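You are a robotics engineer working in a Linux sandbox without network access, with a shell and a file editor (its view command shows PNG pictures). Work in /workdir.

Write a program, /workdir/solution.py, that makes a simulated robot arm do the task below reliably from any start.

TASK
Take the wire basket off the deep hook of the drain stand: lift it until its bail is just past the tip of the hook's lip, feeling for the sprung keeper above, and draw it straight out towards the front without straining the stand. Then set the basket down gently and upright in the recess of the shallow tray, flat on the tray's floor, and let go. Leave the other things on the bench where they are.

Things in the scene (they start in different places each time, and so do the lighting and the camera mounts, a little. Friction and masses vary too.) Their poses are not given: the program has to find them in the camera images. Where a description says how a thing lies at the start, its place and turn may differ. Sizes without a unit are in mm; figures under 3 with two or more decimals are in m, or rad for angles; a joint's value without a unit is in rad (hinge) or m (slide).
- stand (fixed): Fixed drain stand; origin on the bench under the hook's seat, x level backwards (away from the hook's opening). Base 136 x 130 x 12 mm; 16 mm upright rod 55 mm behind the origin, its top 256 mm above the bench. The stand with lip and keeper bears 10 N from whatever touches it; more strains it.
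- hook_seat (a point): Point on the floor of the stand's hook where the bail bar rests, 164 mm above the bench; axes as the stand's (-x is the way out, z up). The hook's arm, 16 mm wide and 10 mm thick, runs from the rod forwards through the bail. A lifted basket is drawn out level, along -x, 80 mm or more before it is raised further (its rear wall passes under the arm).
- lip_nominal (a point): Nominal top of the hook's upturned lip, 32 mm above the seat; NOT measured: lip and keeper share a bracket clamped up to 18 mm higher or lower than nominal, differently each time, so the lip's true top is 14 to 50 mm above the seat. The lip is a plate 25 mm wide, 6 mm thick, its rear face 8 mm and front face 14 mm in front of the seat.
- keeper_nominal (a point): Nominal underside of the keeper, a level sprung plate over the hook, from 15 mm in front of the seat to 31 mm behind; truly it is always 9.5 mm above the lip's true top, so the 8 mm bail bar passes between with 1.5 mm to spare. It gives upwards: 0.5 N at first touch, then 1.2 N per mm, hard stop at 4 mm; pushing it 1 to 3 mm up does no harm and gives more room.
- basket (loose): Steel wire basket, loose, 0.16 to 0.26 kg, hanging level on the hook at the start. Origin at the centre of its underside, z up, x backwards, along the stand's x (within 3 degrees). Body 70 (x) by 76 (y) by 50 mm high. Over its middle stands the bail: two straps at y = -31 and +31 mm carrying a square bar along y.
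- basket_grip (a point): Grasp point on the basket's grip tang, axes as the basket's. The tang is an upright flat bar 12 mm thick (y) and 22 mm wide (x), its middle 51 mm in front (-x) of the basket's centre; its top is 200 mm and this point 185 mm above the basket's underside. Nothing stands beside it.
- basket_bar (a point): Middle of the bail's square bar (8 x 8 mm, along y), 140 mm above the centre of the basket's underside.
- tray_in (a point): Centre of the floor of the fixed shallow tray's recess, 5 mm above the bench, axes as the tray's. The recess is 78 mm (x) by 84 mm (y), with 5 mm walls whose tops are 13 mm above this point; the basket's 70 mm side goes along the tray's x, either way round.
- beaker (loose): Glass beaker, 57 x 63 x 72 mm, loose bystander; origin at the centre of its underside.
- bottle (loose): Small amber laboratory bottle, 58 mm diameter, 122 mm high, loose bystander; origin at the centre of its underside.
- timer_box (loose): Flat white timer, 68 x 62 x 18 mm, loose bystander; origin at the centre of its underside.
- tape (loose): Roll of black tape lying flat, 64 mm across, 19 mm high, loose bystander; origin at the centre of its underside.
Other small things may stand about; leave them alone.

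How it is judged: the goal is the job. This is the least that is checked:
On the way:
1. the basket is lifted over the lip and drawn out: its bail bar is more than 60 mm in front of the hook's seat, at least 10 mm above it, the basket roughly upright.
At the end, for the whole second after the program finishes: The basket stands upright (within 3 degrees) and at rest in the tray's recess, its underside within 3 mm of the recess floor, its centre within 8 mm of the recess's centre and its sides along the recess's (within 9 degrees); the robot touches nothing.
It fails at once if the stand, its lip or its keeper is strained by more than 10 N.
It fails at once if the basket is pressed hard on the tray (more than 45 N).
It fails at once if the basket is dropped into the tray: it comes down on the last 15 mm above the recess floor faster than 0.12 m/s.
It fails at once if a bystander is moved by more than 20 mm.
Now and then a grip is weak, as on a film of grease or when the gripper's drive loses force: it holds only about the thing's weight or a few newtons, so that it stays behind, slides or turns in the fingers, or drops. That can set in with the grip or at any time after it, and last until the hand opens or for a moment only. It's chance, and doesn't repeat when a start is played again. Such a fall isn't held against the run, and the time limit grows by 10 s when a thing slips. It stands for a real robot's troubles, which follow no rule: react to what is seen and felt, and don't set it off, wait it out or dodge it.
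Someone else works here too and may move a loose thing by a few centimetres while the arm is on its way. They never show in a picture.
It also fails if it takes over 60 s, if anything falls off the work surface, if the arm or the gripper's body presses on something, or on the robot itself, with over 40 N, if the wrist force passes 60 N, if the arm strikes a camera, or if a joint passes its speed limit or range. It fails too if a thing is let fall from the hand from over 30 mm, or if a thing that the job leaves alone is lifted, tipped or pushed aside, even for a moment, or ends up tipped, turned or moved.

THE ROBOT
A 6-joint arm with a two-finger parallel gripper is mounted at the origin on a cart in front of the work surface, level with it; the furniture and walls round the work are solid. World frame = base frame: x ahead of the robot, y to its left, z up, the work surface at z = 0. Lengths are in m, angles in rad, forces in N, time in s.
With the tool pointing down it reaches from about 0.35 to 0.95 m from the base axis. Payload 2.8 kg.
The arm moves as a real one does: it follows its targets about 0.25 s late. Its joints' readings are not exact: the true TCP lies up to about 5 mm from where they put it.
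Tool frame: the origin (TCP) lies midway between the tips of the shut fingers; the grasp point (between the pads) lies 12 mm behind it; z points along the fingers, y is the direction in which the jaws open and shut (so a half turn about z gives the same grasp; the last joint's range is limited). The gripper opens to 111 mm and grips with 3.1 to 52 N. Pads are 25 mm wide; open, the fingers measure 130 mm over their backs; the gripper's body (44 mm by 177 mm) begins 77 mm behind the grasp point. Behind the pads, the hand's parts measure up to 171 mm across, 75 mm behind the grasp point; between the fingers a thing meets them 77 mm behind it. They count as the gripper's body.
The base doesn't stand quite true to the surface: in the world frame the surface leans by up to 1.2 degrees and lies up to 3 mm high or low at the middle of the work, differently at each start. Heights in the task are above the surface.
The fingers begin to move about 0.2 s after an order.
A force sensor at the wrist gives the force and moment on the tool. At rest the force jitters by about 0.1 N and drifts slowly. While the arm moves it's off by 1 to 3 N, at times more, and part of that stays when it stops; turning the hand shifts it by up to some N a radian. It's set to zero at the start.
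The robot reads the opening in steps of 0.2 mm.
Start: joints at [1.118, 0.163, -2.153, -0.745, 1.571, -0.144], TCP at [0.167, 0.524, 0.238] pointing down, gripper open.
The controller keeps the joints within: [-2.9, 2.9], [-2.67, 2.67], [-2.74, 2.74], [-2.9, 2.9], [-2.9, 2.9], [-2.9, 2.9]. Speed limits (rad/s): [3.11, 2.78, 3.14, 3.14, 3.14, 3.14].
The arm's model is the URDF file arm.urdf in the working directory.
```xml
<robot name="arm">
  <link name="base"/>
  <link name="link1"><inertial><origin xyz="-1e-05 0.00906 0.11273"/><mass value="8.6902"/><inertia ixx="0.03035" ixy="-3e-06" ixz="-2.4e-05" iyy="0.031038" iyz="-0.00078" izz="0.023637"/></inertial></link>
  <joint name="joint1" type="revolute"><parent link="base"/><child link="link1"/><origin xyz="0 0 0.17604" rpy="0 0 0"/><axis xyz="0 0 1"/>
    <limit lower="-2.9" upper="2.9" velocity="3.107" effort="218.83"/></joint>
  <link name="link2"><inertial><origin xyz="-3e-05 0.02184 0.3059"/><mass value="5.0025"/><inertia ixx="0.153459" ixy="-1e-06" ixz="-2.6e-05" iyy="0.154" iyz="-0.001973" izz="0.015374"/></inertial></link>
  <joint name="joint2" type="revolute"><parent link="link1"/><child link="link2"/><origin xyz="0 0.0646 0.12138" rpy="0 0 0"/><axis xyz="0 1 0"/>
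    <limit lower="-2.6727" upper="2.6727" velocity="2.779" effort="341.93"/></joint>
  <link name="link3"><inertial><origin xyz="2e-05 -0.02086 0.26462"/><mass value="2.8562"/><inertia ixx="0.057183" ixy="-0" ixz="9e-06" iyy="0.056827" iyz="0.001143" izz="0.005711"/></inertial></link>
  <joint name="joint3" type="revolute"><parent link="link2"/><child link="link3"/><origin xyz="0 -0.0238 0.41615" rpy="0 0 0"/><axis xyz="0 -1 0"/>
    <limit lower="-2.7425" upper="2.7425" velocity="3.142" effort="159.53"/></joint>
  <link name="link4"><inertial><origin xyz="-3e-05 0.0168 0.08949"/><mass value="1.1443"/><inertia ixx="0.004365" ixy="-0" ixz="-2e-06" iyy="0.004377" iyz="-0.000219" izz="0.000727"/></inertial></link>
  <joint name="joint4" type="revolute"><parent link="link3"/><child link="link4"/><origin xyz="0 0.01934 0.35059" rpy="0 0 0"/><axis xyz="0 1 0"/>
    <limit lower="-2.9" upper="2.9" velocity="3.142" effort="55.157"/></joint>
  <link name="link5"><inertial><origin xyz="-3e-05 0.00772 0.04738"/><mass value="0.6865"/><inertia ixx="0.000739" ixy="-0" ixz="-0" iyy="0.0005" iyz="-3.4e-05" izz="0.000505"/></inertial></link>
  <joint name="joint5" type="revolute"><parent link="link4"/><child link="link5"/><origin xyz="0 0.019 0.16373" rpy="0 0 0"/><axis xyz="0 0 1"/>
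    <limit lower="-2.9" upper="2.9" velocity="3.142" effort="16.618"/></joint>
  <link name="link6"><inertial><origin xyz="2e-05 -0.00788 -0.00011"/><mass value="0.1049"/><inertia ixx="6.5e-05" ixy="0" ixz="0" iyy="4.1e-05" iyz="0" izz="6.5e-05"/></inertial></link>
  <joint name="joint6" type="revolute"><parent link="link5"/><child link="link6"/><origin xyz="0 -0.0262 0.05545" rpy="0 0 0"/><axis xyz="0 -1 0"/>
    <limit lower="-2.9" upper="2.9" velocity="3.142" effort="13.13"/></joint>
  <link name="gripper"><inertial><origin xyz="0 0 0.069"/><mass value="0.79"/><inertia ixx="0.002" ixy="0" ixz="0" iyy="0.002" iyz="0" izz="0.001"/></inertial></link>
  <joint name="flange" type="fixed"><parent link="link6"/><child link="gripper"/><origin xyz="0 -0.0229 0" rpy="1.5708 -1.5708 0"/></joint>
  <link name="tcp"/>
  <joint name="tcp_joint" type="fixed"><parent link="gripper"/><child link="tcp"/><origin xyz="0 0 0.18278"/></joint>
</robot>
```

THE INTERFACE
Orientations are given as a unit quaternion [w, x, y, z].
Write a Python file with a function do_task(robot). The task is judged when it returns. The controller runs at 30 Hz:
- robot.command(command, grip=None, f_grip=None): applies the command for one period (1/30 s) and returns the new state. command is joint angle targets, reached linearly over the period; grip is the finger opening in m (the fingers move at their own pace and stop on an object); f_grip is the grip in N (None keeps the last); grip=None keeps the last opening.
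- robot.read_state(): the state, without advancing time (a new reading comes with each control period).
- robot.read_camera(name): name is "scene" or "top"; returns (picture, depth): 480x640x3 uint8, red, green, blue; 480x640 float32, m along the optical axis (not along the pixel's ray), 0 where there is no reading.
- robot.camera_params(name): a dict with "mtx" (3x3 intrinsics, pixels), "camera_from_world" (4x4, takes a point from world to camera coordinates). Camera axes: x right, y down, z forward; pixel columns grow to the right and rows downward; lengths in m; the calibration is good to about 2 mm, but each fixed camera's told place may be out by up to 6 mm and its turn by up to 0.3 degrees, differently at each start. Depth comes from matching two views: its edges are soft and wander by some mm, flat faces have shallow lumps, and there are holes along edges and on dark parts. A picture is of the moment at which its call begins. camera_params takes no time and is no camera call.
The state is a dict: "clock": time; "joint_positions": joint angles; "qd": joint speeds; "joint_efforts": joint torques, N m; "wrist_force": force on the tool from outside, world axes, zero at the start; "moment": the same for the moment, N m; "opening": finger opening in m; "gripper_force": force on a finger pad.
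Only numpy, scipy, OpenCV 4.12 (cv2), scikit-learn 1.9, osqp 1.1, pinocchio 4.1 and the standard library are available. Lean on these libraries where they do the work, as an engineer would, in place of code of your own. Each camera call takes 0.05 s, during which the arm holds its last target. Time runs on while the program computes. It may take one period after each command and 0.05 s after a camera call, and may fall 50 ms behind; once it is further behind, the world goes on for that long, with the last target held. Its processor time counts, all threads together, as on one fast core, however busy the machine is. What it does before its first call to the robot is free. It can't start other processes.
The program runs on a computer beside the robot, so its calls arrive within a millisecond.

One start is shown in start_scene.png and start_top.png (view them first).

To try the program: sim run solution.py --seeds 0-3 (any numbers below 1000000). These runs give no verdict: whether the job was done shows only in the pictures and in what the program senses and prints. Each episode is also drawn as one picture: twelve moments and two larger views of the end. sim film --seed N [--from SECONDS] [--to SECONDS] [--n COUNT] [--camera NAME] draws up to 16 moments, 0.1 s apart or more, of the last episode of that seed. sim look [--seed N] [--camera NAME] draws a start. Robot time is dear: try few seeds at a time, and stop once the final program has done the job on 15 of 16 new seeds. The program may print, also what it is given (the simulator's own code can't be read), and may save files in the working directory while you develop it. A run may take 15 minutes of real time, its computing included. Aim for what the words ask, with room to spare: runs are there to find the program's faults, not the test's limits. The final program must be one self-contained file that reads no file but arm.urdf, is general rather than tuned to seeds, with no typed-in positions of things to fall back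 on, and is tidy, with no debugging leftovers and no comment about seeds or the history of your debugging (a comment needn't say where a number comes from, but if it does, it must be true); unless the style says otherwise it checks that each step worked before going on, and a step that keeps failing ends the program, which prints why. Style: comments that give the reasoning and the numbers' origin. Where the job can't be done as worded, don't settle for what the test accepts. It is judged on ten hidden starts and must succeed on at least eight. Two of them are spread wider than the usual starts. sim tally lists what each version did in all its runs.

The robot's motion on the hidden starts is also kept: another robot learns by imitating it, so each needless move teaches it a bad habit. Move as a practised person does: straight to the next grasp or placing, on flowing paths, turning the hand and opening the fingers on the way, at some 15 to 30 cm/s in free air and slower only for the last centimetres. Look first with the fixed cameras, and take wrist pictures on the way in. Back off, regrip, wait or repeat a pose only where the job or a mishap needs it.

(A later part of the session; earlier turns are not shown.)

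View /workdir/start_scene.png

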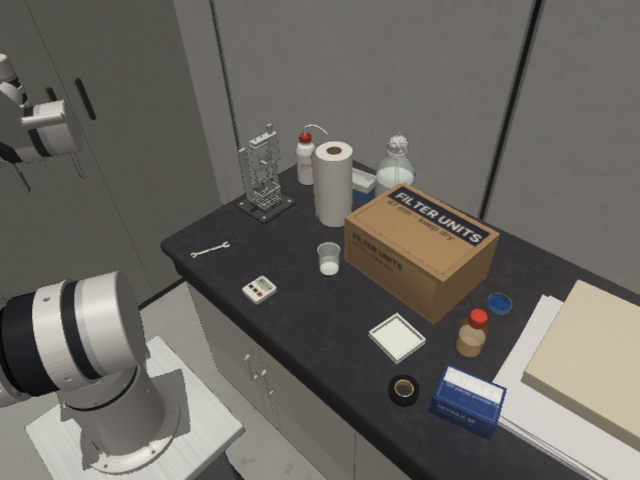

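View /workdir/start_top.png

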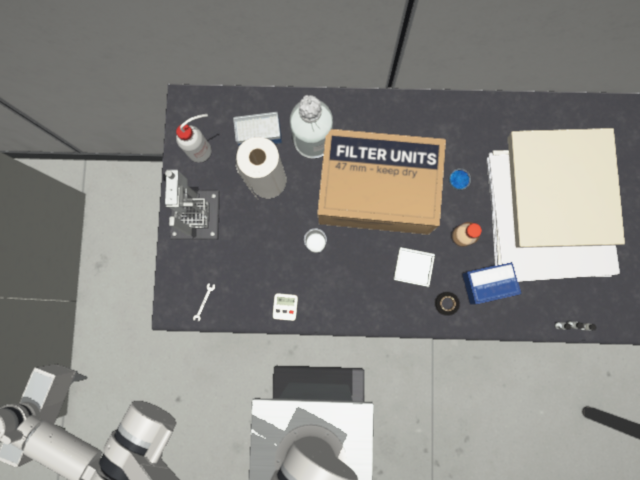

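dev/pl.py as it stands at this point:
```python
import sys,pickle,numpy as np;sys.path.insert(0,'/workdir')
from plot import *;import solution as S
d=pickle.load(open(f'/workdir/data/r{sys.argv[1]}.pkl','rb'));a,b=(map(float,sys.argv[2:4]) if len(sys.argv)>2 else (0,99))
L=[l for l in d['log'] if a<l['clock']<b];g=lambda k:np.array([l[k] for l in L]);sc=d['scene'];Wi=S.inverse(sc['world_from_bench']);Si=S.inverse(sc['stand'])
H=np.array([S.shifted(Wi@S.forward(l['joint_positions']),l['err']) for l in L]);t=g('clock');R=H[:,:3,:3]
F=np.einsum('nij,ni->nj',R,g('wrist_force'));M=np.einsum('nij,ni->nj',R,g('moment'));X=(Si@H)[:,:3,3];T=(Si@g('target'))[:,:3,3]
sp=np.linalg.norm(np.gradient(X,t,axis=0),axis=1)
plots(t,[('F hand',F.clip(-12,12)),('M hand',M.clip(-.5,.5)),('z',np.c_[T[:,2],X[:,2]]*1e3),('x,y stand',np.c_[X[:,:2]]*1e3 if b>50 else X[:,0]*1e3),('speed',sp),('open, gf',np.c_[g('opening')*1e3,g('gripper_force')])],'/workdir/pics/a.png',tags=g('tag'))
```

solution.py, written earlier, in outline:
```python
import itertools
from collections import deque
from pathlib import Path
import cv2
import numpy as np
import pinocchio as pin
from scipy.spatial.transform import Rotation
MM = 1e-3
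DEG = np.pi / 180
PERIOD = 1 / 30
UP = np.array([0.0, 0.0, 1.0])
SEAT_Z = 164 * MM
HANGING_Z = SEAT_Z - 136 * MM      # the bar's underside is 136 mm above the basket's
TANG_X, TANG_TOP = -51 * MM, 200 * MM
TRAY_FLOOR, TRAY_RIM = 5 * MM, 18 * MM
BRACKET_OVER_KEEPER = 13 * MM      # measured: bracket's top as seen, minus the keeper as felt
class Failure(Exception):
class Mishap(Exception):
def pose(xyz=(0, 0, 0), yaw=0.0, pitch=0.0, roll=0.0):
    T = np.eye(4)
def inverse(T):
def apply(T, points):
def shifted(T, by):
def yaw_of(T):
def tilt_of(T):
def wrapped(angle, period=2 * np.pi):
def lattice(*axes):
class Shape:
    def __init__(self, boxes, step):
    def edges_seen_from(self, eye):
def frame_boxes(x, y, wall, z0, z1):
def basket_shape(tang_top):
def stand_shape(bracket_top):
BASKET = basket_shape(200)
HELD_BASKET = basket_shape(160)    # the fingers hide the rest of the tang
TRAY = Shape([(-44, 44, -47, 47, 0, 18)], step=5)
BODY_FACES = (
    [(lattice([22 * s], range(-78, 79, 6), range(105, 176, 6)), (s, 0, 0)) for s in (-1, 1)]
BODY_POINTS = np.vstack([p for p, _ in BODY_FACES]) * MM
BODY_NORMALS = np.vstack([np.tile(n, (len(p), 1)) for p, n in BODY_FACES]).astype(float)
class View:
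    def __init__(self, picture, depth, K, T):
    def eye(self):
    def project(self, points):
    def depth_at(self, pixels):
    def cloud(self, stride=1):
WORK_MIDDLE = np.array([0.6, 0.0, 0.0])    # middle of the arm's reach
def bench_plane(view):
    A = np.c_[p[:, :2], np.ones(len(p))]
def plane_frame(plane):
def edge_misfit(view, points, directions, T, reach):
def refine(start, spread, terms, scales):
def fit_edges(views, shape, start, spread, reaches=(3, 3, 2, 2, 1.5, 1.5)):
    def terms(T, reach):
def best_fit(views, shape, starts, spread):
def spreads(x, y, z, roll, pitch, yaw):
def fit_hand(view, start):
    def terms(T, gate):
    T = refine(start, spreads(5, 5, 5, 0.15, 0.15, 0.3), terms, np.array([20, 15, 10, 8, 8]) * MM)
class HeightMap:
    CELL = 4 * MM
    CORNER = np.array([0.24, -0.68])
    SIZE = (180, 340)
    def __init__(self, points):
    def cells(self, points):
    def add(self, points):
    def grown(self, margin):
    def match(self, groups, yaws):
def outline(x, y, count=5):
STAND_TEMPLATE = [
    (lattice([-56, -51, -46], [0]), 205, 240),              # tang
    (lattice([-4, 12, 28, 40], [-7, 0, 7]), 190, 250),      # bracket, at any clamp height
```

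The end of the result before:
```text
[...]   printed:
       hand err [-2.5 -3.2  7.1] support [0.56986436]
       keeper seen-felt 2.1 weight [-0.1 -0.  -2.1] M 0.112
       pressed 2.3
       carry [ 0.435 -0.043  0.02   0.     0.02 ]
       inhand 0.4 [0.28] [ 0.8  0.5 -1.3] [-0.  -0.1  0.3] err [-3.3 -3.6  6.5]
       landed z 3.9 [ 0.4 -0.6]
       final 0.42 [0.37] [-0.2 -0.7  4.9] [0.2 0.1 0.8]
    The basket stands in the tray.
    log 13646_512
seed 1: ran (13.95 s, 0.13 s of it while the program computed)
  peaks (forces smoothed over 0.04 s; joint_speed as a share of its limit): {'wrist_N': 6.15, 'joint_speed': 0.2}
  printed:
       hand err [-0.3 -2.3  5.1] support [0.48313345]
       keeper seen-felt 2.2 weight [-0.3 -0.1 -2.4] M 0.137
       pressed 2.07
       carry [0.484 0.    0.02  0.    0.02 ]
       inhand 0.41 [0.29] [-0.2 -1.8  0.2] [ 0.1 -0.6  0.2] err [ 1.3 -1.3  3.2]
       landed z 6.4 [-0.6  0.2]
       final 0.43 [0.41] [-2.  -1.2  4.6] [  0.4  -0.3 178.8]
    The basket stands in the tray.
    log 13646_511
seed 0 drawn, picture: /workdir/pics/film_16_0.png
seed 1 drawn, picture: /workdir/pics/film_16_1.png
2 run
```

```bash
cd /workdir/dev; python pl.py 13646_512
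```

View /workdir/pics/a.png

View /workdir/pics/film_16_0.png

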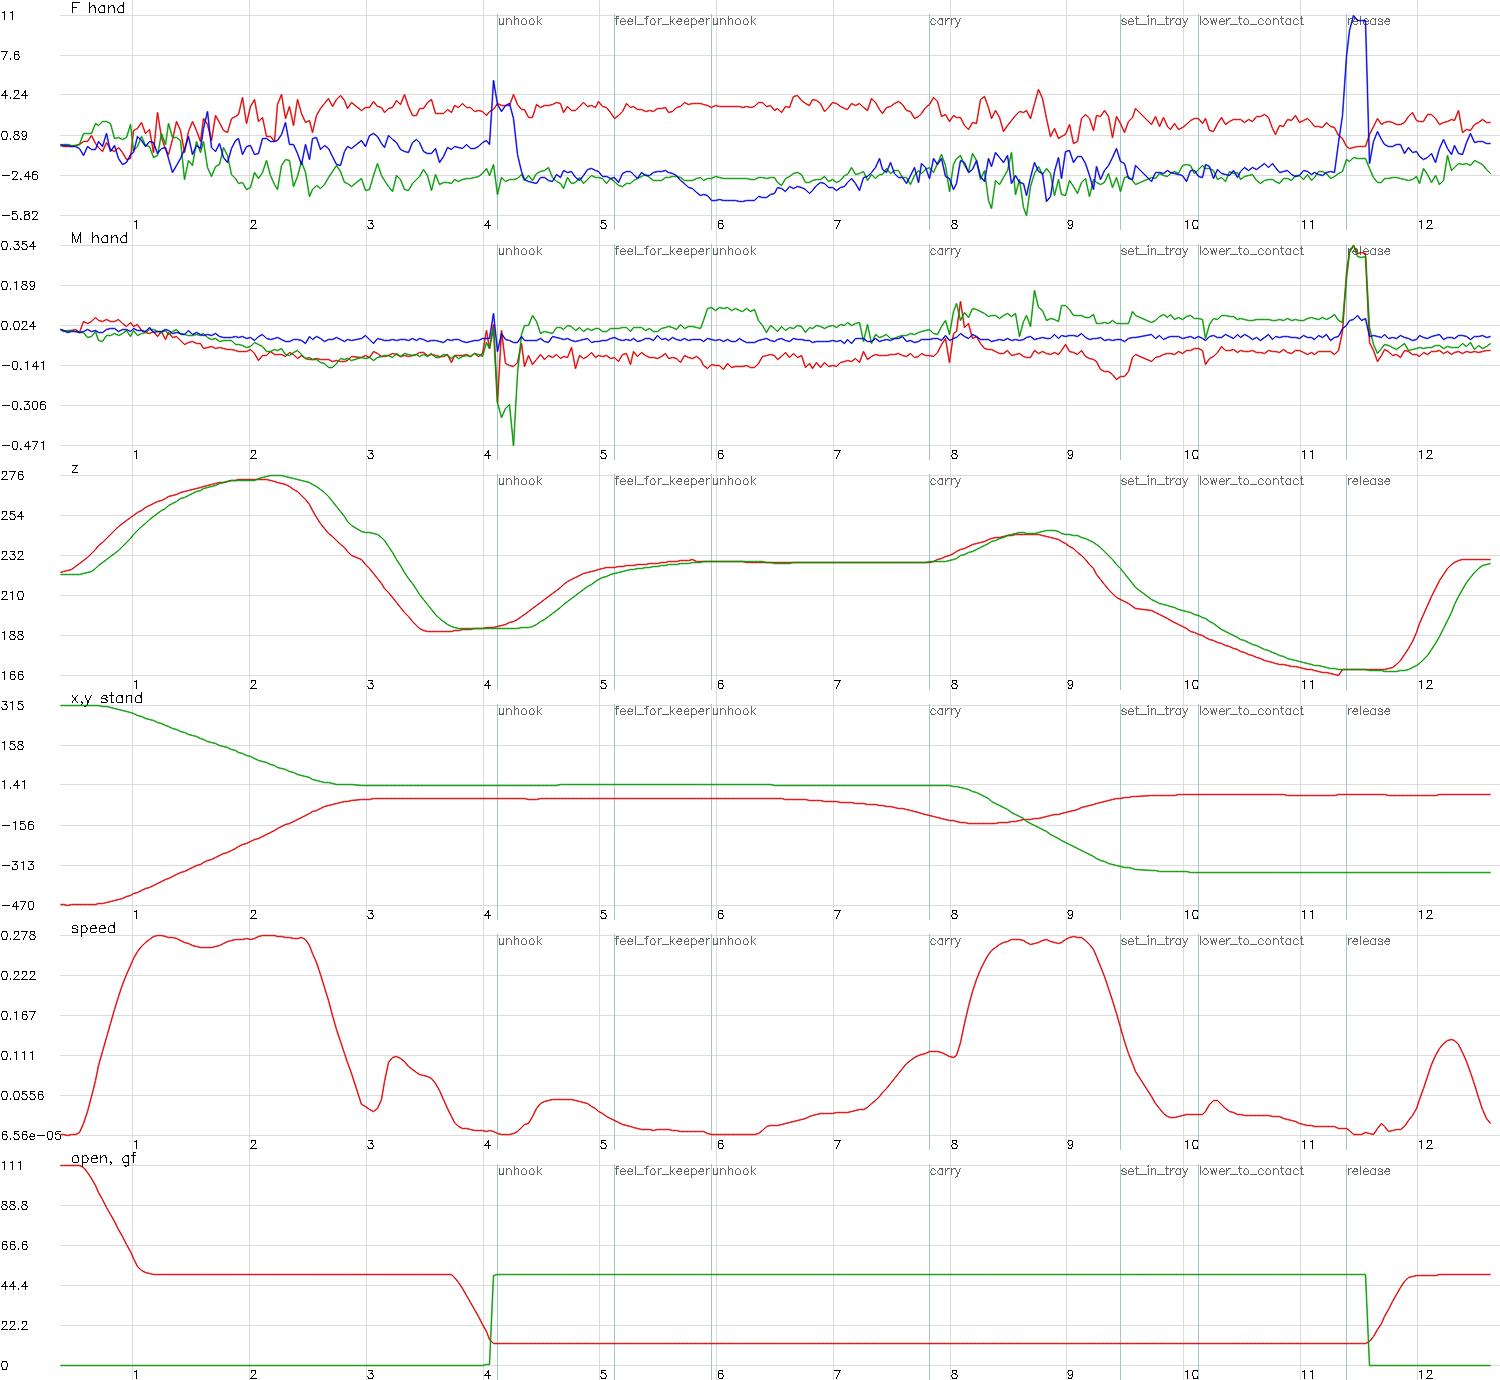

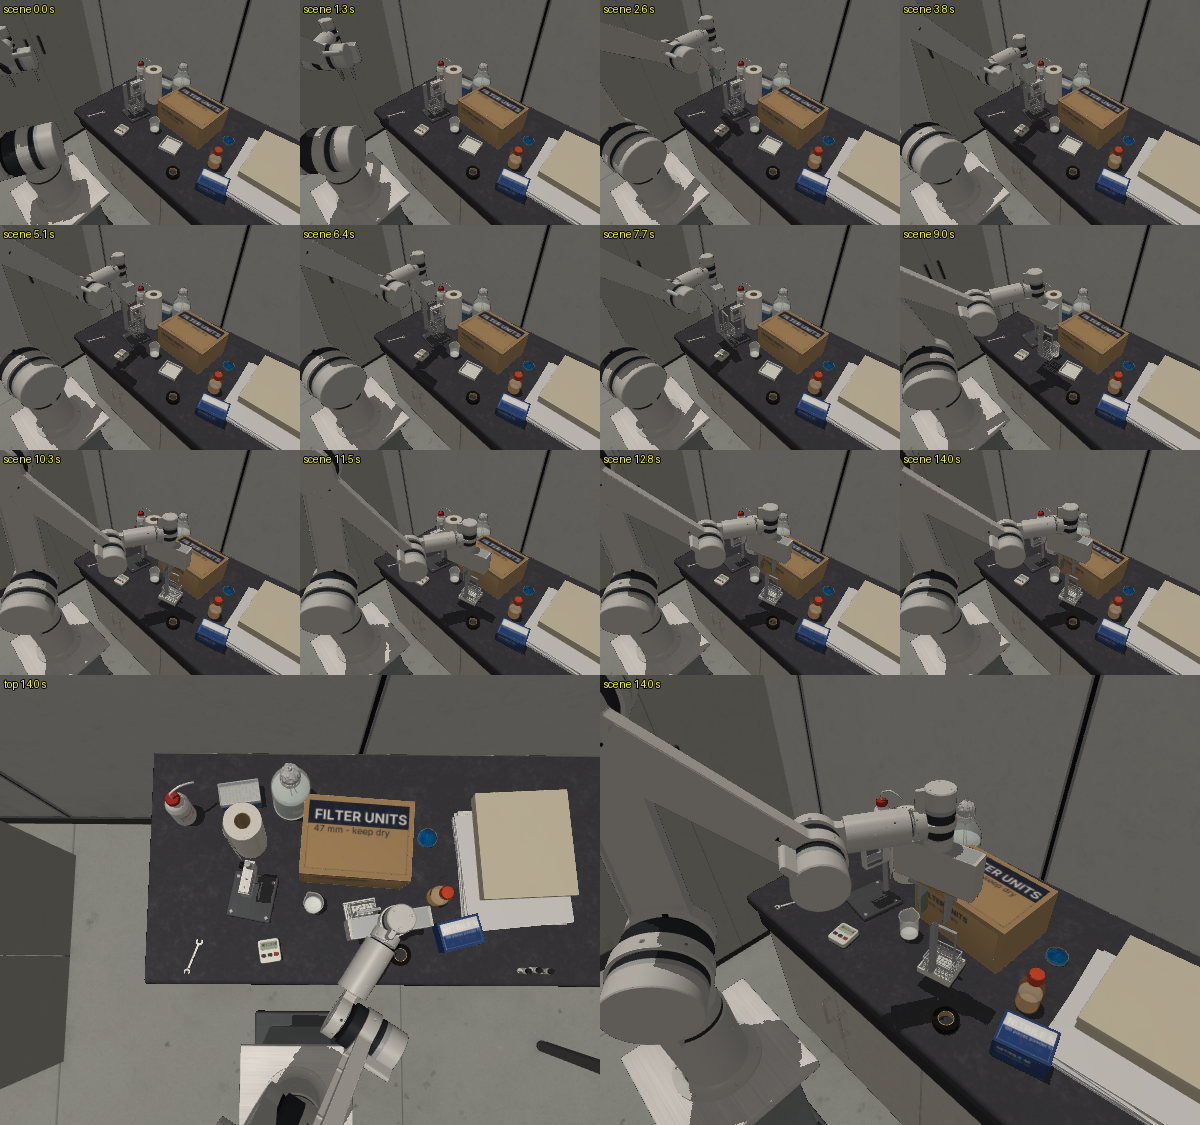

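```bash
cd /workdir/dev; cat > g.py <<'E'
import sys,pickle,numpy as np;sys.path.insert(0,'/workdir')
import solution as S
np.set_printoptions(precision=1,suppress=True,linewidth=220)
for n in sys.argv[1:]:
    d=pickle.load(open(f'/workdir/data/r{n}.pkl','rb'));sc=d['scene'];Wi=S.inverse(sc['world_from_bench']);Si=S.inverse(sc['stand'])
    k=[i for i,l in enumerate(d['log']) if l['tag']=='unhook'][0]
    for l in d['log'][k-22:k+12]:
        H=Si@S.shifted(Wi@S.forward(l['joint_positions']),l['err']);G=S.pin.computeGeneralizedGravity(S.MODEL,S.DATA,l['joint_positions'])
        print('%.2f'%l['clock'],'tgt %.1f'%(l['target'][2,3]*1e3),'bar',S.apply(H,np.array([.051,0,-.028]))*1e3,(l['joint_efforts']-G)[:4],l['wrist_force'],'%.1f'%(l['opening']*1e3))
    for nm,tag,st,p in d['pics']:
        if tag in('measure_in_hand',):
            v=S.View(*p,*sc['cameras'][nm]);l=[l for l in d['log'] if l['clock']>st['clock']][3]
            B=S.shifted(Wi@S.forward(st['joint_positions']),d['log'][-1]['err'])@l['in_hand']
            px,z=v.project(S.apply(B,S.SKELETON));s=v.depth_at(px);print(nm,np.where(s>0,(s-z)*1e3,np.nan).round())
E
python g.py 13646_512 13646_511
```

```text
3.39 tgt 195.7 bar [ -0.1  -0.9 188.3] [  0.9  22.  -11.3  -4.7] [ 1.9 -3.6  0.3] 50.1
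3.42 tgt 193.4 bar [  0.   -0.9 185.4] [  2.6  23.3 -11.6  -4.7] [ 1.9 -3.3  0.5] 50.1
3.46 tgt 191.8 bar [  0.1  -1.  182.5] [  4.4  24.4 -11.6  -4.7] [ 2.6 -3.1  0.3] 50.1
3.49 tgt 191.0 bar [  0.1  -1.1 179.7] [  6.3  24.4 -11.3  -4.6] [ 2.7 -2.5 -0.5] 50.1
3.52 tgt 190.5 bar [  0.1  -1.2 177. ] [  8.2  22.6 -10.9  -4.4] [ 3.1 -3.2 -0.7] 50.1
3.56 tgt 190.5 bar [ -0.1  -1.2 174.3] [ 10.2  19.3 -10.5  -4.4] [ 3.1 -4.4 -0.6] 50.1
3.59 tgt 190.5 bar [ -0.2  -1.4 171.7] [ 12.   15.4 -10.2  -4.3] [ 2.2 -2.9 -0.2] 50.1
3.62 tgt 190.5 bar [ -0.4  -1.5 169.4] [13.9 12.1 -9.9 -4.3] [ 2.  -3.7 -1.4] 50.1
3.66 tgt 190.5 bar [ -0.6  -1.5 167.5] [15.8 10.1 -9.9 -4.3] [ 2.  -3.5 -0.9] 50.1
3.69 tgt 190.5 bar [ -0.7  -1.6 166.1] [17.7  9.8 -9.9 -4.3] [ 2.4 -3.6 -0.2] 50.1
3.73 tgt 190.5 bar [ -0.7  -1.6 165. ] [ 17.7  11.  -10.1  -4.3] [ 2.1 -3.7 -0.3] 50.1
3.76 tgt 190.7 bar [ -0.8  -1.4 164.3] [ 16.1  13.  -10.3  -4.2] [ 2.8 -3.4 -0.1] 48.6
3.79 tgt 190.9 bar [ -0.9  -1.1 163.9] [15.1 13.3 -9.6 -4. ] [ 2.6 -3.6 -0.1] 45.7
3.83 tgt 191.1 bar [ -0.9  -0.7 163.9] [14.7 11.5 -8.3 -4. ] [ 2.9 -3.4 -0.2] 42.4
3.86 tgt 191.3 bar [ -1.   -0.4 163.9] [14.4  8.9 -6.  -3.8] [ 2.6 -3.3  0.1] 38.7
3.89 tgt 191.5 bar [ -1.1  -0.1 163.9] [14.3  5.4 -4.1 -3.4] [ 2.7 -3.3 -0.2] 34.8
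3.92 tgt 191.7 bar [ -1.2   0.1 163.9] [14.3  2.6 -2.5 -3. ] [ 2.3 -3.2 -0.3] 30.6
3.96 tgt 191.9 bar [ -1.3   0.3 163.9] [14.3  0.1 -1.2 -2.6] [ 2.4 -3.1 -0.1] 26.7
3.99 tgt 192.1 bar [ -1.4   0.5 163.9] [14.4 -2.3 -0.  -2.1] [ 2.4 -2.9  0.2] 22.6
4.03 tgt 192.3 bar [ -1.4   0.8 163.9] [14.2 -4.7  1.  -1.7] [ 2.1 -2.3  0.4] 18.4
4.06 tgt 192.5 bar [ -1.5   0.8 163.9] [14.3 -7.1  1.8 -1.2] [ 2.4 -3.   0.1] 14.3
4.09 tgt 192.7 bar [ -1.5   1.2 164. ] [13.5 -9.6  2.6 -0.8] [ 2.7 -2.1  5.5] 11.8
4.12 tgt 193.1 bar [ -1.5   1.2 164. ] [ 14.9 -12.3   3.3  -0.3] [ 2.7 -4.7  3.4] 11.8
4.16 tgt 193.6 bar [ -1.5   1.2 163.9] [ 14.9 -15.3   4.    0.3] [ 2.8 -3.2  2.8] 11.8
4.19 tgt 194.3 bar [ -1.5   1.2 164. ] [ 15.  -19.    4.7   1. ] [ 2.7 -3.6  3.4] 11.8
4.22 tgt 195.1 bar [ -1.5   1.2 164. ] [ 14.9 -23.8   5.8   1.8] [ 2.8 -3.5  3.5] 11.8
4.26 tgt 196.0 bar [ -1.5   1.2 164. ] [ 14.9 -27.6   7.    2.9] [ 3.7 -3.6  2.3] 11.8
4.29 tgt 197.0 bar [ -1.6   1.2 164.1] [ 14.9 -29.4   8.6   4.4] [ 2.9 -3.3 -0.7] 11.8
4.33 tgt 198.2 bar [ -1.7   1.2 164.3] [ 14.9 -31.   10.7   4.3] [ 2.6 -3.  -2.1] 11.8
4.36 tgt 199.6 bar [ -2.2   1.  164.2] [ 14.7 -31.7  13.1   3.8] [ 2.4 -3.4 -2.9] 11.8
4.39 tgt 201.3 bar [ -2.8   0.8 164.3] [ 14.6 -31.9  15.    3.6] [ 1.8 -2.9 -3.1] 11.8
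4.42 tgt 202.9 bar [ -2.9   0.8 164.9] [ 14.4 -32.1  14.6   3.5] [ 1.7 -3.3 -3.1] 11.8
4.46 tgt 204.6 bar [ -2.8   0.8 166. ] [ 14.2 -32.   13.8   3.7] [ 2.9 -2.9 -3.2] 11.8
4.49 tgt 206.2 bar [ -2.5   1.  167.4] [ 13.9 -31.4  13.2   3.9] [ 2.7 -2.7 -2.7] 11.8
scene [ -19.  -20.  -18.  -16.  -16.  -15.  -16.  -13.   -9.   -8.   -9.  -16.  -17.  -16.  -18.  -22.  -23.  -23.  -22.    3.   10.   -4.   -1.   nan  -73. -103. -102.   nan   13.   15.   45.   39.   39. -102. -102. -102.
  -99. -102. -103.   50.    5.   20.   33.   39.   38.   nan   22.    4.  -96.   nan -128.]
top [-298. -292. -284. -280. -272. -270. -262.   nan   nan -236.   nan   nan   nan   nan -216. -197. -189. -194. -187.   nan   18.   21.   nan   22.   51.   36.   nan   nan   nan  -35.  -19.  -10.    9.   10.   nan   nan
   nan   nan   nan -350. -304. -299.   48.   34.   nan -372. -300.   nan   38.   30.   nan]
3.22 tgt 195.7 bar [  0.7  -1.4 187.3] [ -2.6  23.1 -10.8  -4.7] [-1.1  0.  -0.8] 50.1
3.25 tgt 193.4 bar [  0.6  -1.4 184.3] [ -1.7  23.6 -10.9  -4.6] [-1.3  0.6 -1. ] 50.1
3.28 tgt 191.8 bar [  0.5  -1.4 181.4] [ -0.7  24.3 -11.   -4.6] [-1.3  0.1 -0.5] 50.1
3.32 tgt 191.0 bar [  0.5  -1.5 178.7] [  0.2  24.2 -10.9  -4.5] [-2.1 -0.3 -0.5] 50.1
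3.35 tgt 190.5 bar [  0.4  -1.5 176. ] [  1.2  23.1 -10.7  -4.4] [-2.7 -0.9 -0.5] 50.1
3.38 tgt 190.5 bar [  0.3  -1.5 173.5] [  2.2  20.8 -10.4  -4.4] [-1.8 -1.2 -0.4] 50.1
3.42 tgt 190.5 bar [  0.2  -1.5 171.1] [  3.1  18.1 -10.1  -4.3] [-0.9 -0.2  0.7] 50.1
3.45 tgt 190.5 bar [  0.   -1.5 169. ] [ 4.1 15.6 -9.9 -4.3] [-1.8 -0.1  0.5] 50.1
3.48 tgt 190.5 bar [ -0.1  -1.6 167.2] [ 5.  14.2 -9.8 -4.3] [-1.3 -0.2 -0.5] 50.1
3.52 tgt 190.5 bar [ -0.2  -1.6 165.8] [ 6.  14.  -9.9 -4.3] [-2.8 -0.2 -0.2] 50.1
3.55 tgt 190.5 bar [ -0.2  -1.6 164.8] [  7.   14.8 -10.   -4.3] [-1.7  0.1 -0.8] 50.1
3.58 tgt 190.7 bar [ -0.2  -1.6 164.2] [  7.9  16.4 -10.2  -4.2] [-1.7 -0.2 -0.7] 48.6
3.62 tgt 190.9 bar [ -0.1  -1.6 163.9] [ 8.9 15.8 -9.6 -4.1] [-1.4 -0.2 -0.6] 45.7
3.65 tgt 191.1 bar [  0.   -1.6 163.8] [ 9.9 12.9 -7.9 -4. ] [-1.4 -0.1 -0.6] 42.4
3.68 tgt 191.3 bar [  0.   -1.6 163.8] [10.9  7.9 -5.4 -3.6] [-1.6 -0.1 -0.2] 38.7
3.72 tgt 191.5 bar [  0.   -1.6 163.9] [11.8  3.8 -3.4 -3.1] [-1.5 -0.2  0.1] 34.8
3.75 tgt 191.7 bar [  0.   -1.6 163.8] [12.8  0.6 -1.7 -2.6] [-1.4 -0.1 -0.2] 30.6
3.78 tgt 191.9 bar [  0.   -1.6 163.8] [13.7 -2.2 -0.3 -2.1] [-1.5  0.  -0. ] 26.7
3.82 tgt 192.1 bar [  0.   -1.6 163.8] [14.7 -4.7  0.9 -1.6] [-1.4 -0.1 -0.2] 22.6
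3.85 tgt 192.3 bar [  0.   -1.6 163.8] [15.7 -7.   1.9 -1.2] [-1.6  0.  -0.2] 18.4
3.88 tgt 192.5 bar [  0.   -1.6 163.8] [16.6 -9.3  2.8 -0.7] [-2.   0.3  0.2] 14.3
3.92 tgt 192.7 bar [  0.1  -1.4 163.9] [ 16.6 -11.7   3.6  -0.3] [-1.8  0.8  0.2] 11.8
3.95 tgt 193.1 bar [  0.   -1.4 163.8] [ 16.8 -14.1   4.3   0.2] [-1.6 -1.1 -0.4] 11.8
3.98 tgt 193.6 bar [  0.   -1.1 163.9] [ 14.9 -16.7   5.    0.6] [-1.8  0.2  0.9] 11.8
4.02 tgt 194.3 bar [ -0.   -0.9 163.8] [ 14.9 -19.8   5.8   1.2] [-1.6 -0.8  0.7] 11.8
4.05 tgt 195.1 bar [ -0.   -0.7 163.9] [ 14.7 -23.6   6.7   1.9] [-1.3 -0.5  0.7] 11.8
4.08 tgt 196.0 bar [ -0.   -0.5 163.8] [ 14.9 -28.1   8.    2.8] [-1.5 -0.6  0.8] 11.8
4.12 tgt 197.0 bar [ -0.1  -0.4 163.9] [ 14.8 -29.5   9.4   3.9] [-1.2 -0.3 -1.1] 11.8
4.15 tgt 198.3 bar [ -0.2  -0.2 164.1] [ 14.6 -30.7  11.3   4.1] [-1.6 -0.1 -2.4] 11.8
4.18 tgt 199.7 bar [ -0.6  -0.1 164.1] [ 14.5 -31.   13.6   3.7] [-1.7 -0.3 -2.7] 11.8
4.22 tgt 201.3 bar [ -1.1  -0.  164.3] [ 14.4 -31.   15.6   3.5] [-1.9 -0.5 -3. ] 11.8
4.25 tgt 203.0 bar [ -1.3   0.1 164.9] [ 14.4 -31.2  15.2   3.3] [-2.1 -1.  -3.3] 11.8
4.28 tgt 204.6 bar [ -1.1   0.1 166. ] [ 14.4 -31.   14.4   3.5] [-1.7 -0.  -3.1] 11.8
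4.32 tgt 206.3 bar [ -0.8   0.1 167.4] [ 14.5 -30.4  13.7   3.7] [-1.2 -0.5 -3.1] 11.8
scene [  -8.   -4.   -3.   -5.   -7.   -5.   -7.   -7.   -5.   -7.   -7.   -6.  -12.  -20.  -22.  -21.  -24.  -24.  -22.   28.    0.    2.  -11. -164. -174. -181. -182.   26.    7.    8.   31.   nan   nan    4.    5.   12.
   21.    1. -172.   nan   57.  -60.  122.   nan   nan   24.  -79.    8.   nan   nan   nan]
top [-297. -288. -280. -271. -263. -257. -249. -241. -233. -225. -225. -217. -224. -216. -221. -213. -220. -212. -213.   nan   -2.   22.   45.   63.   43.   41.   41. -194. -180. -204. -215. -226. -234.   -1.    7.   21.
   37.   nan   nan -398. -298. -301.   nan   nan   nan -409. -297. -312.    2.   27.   nan]
```

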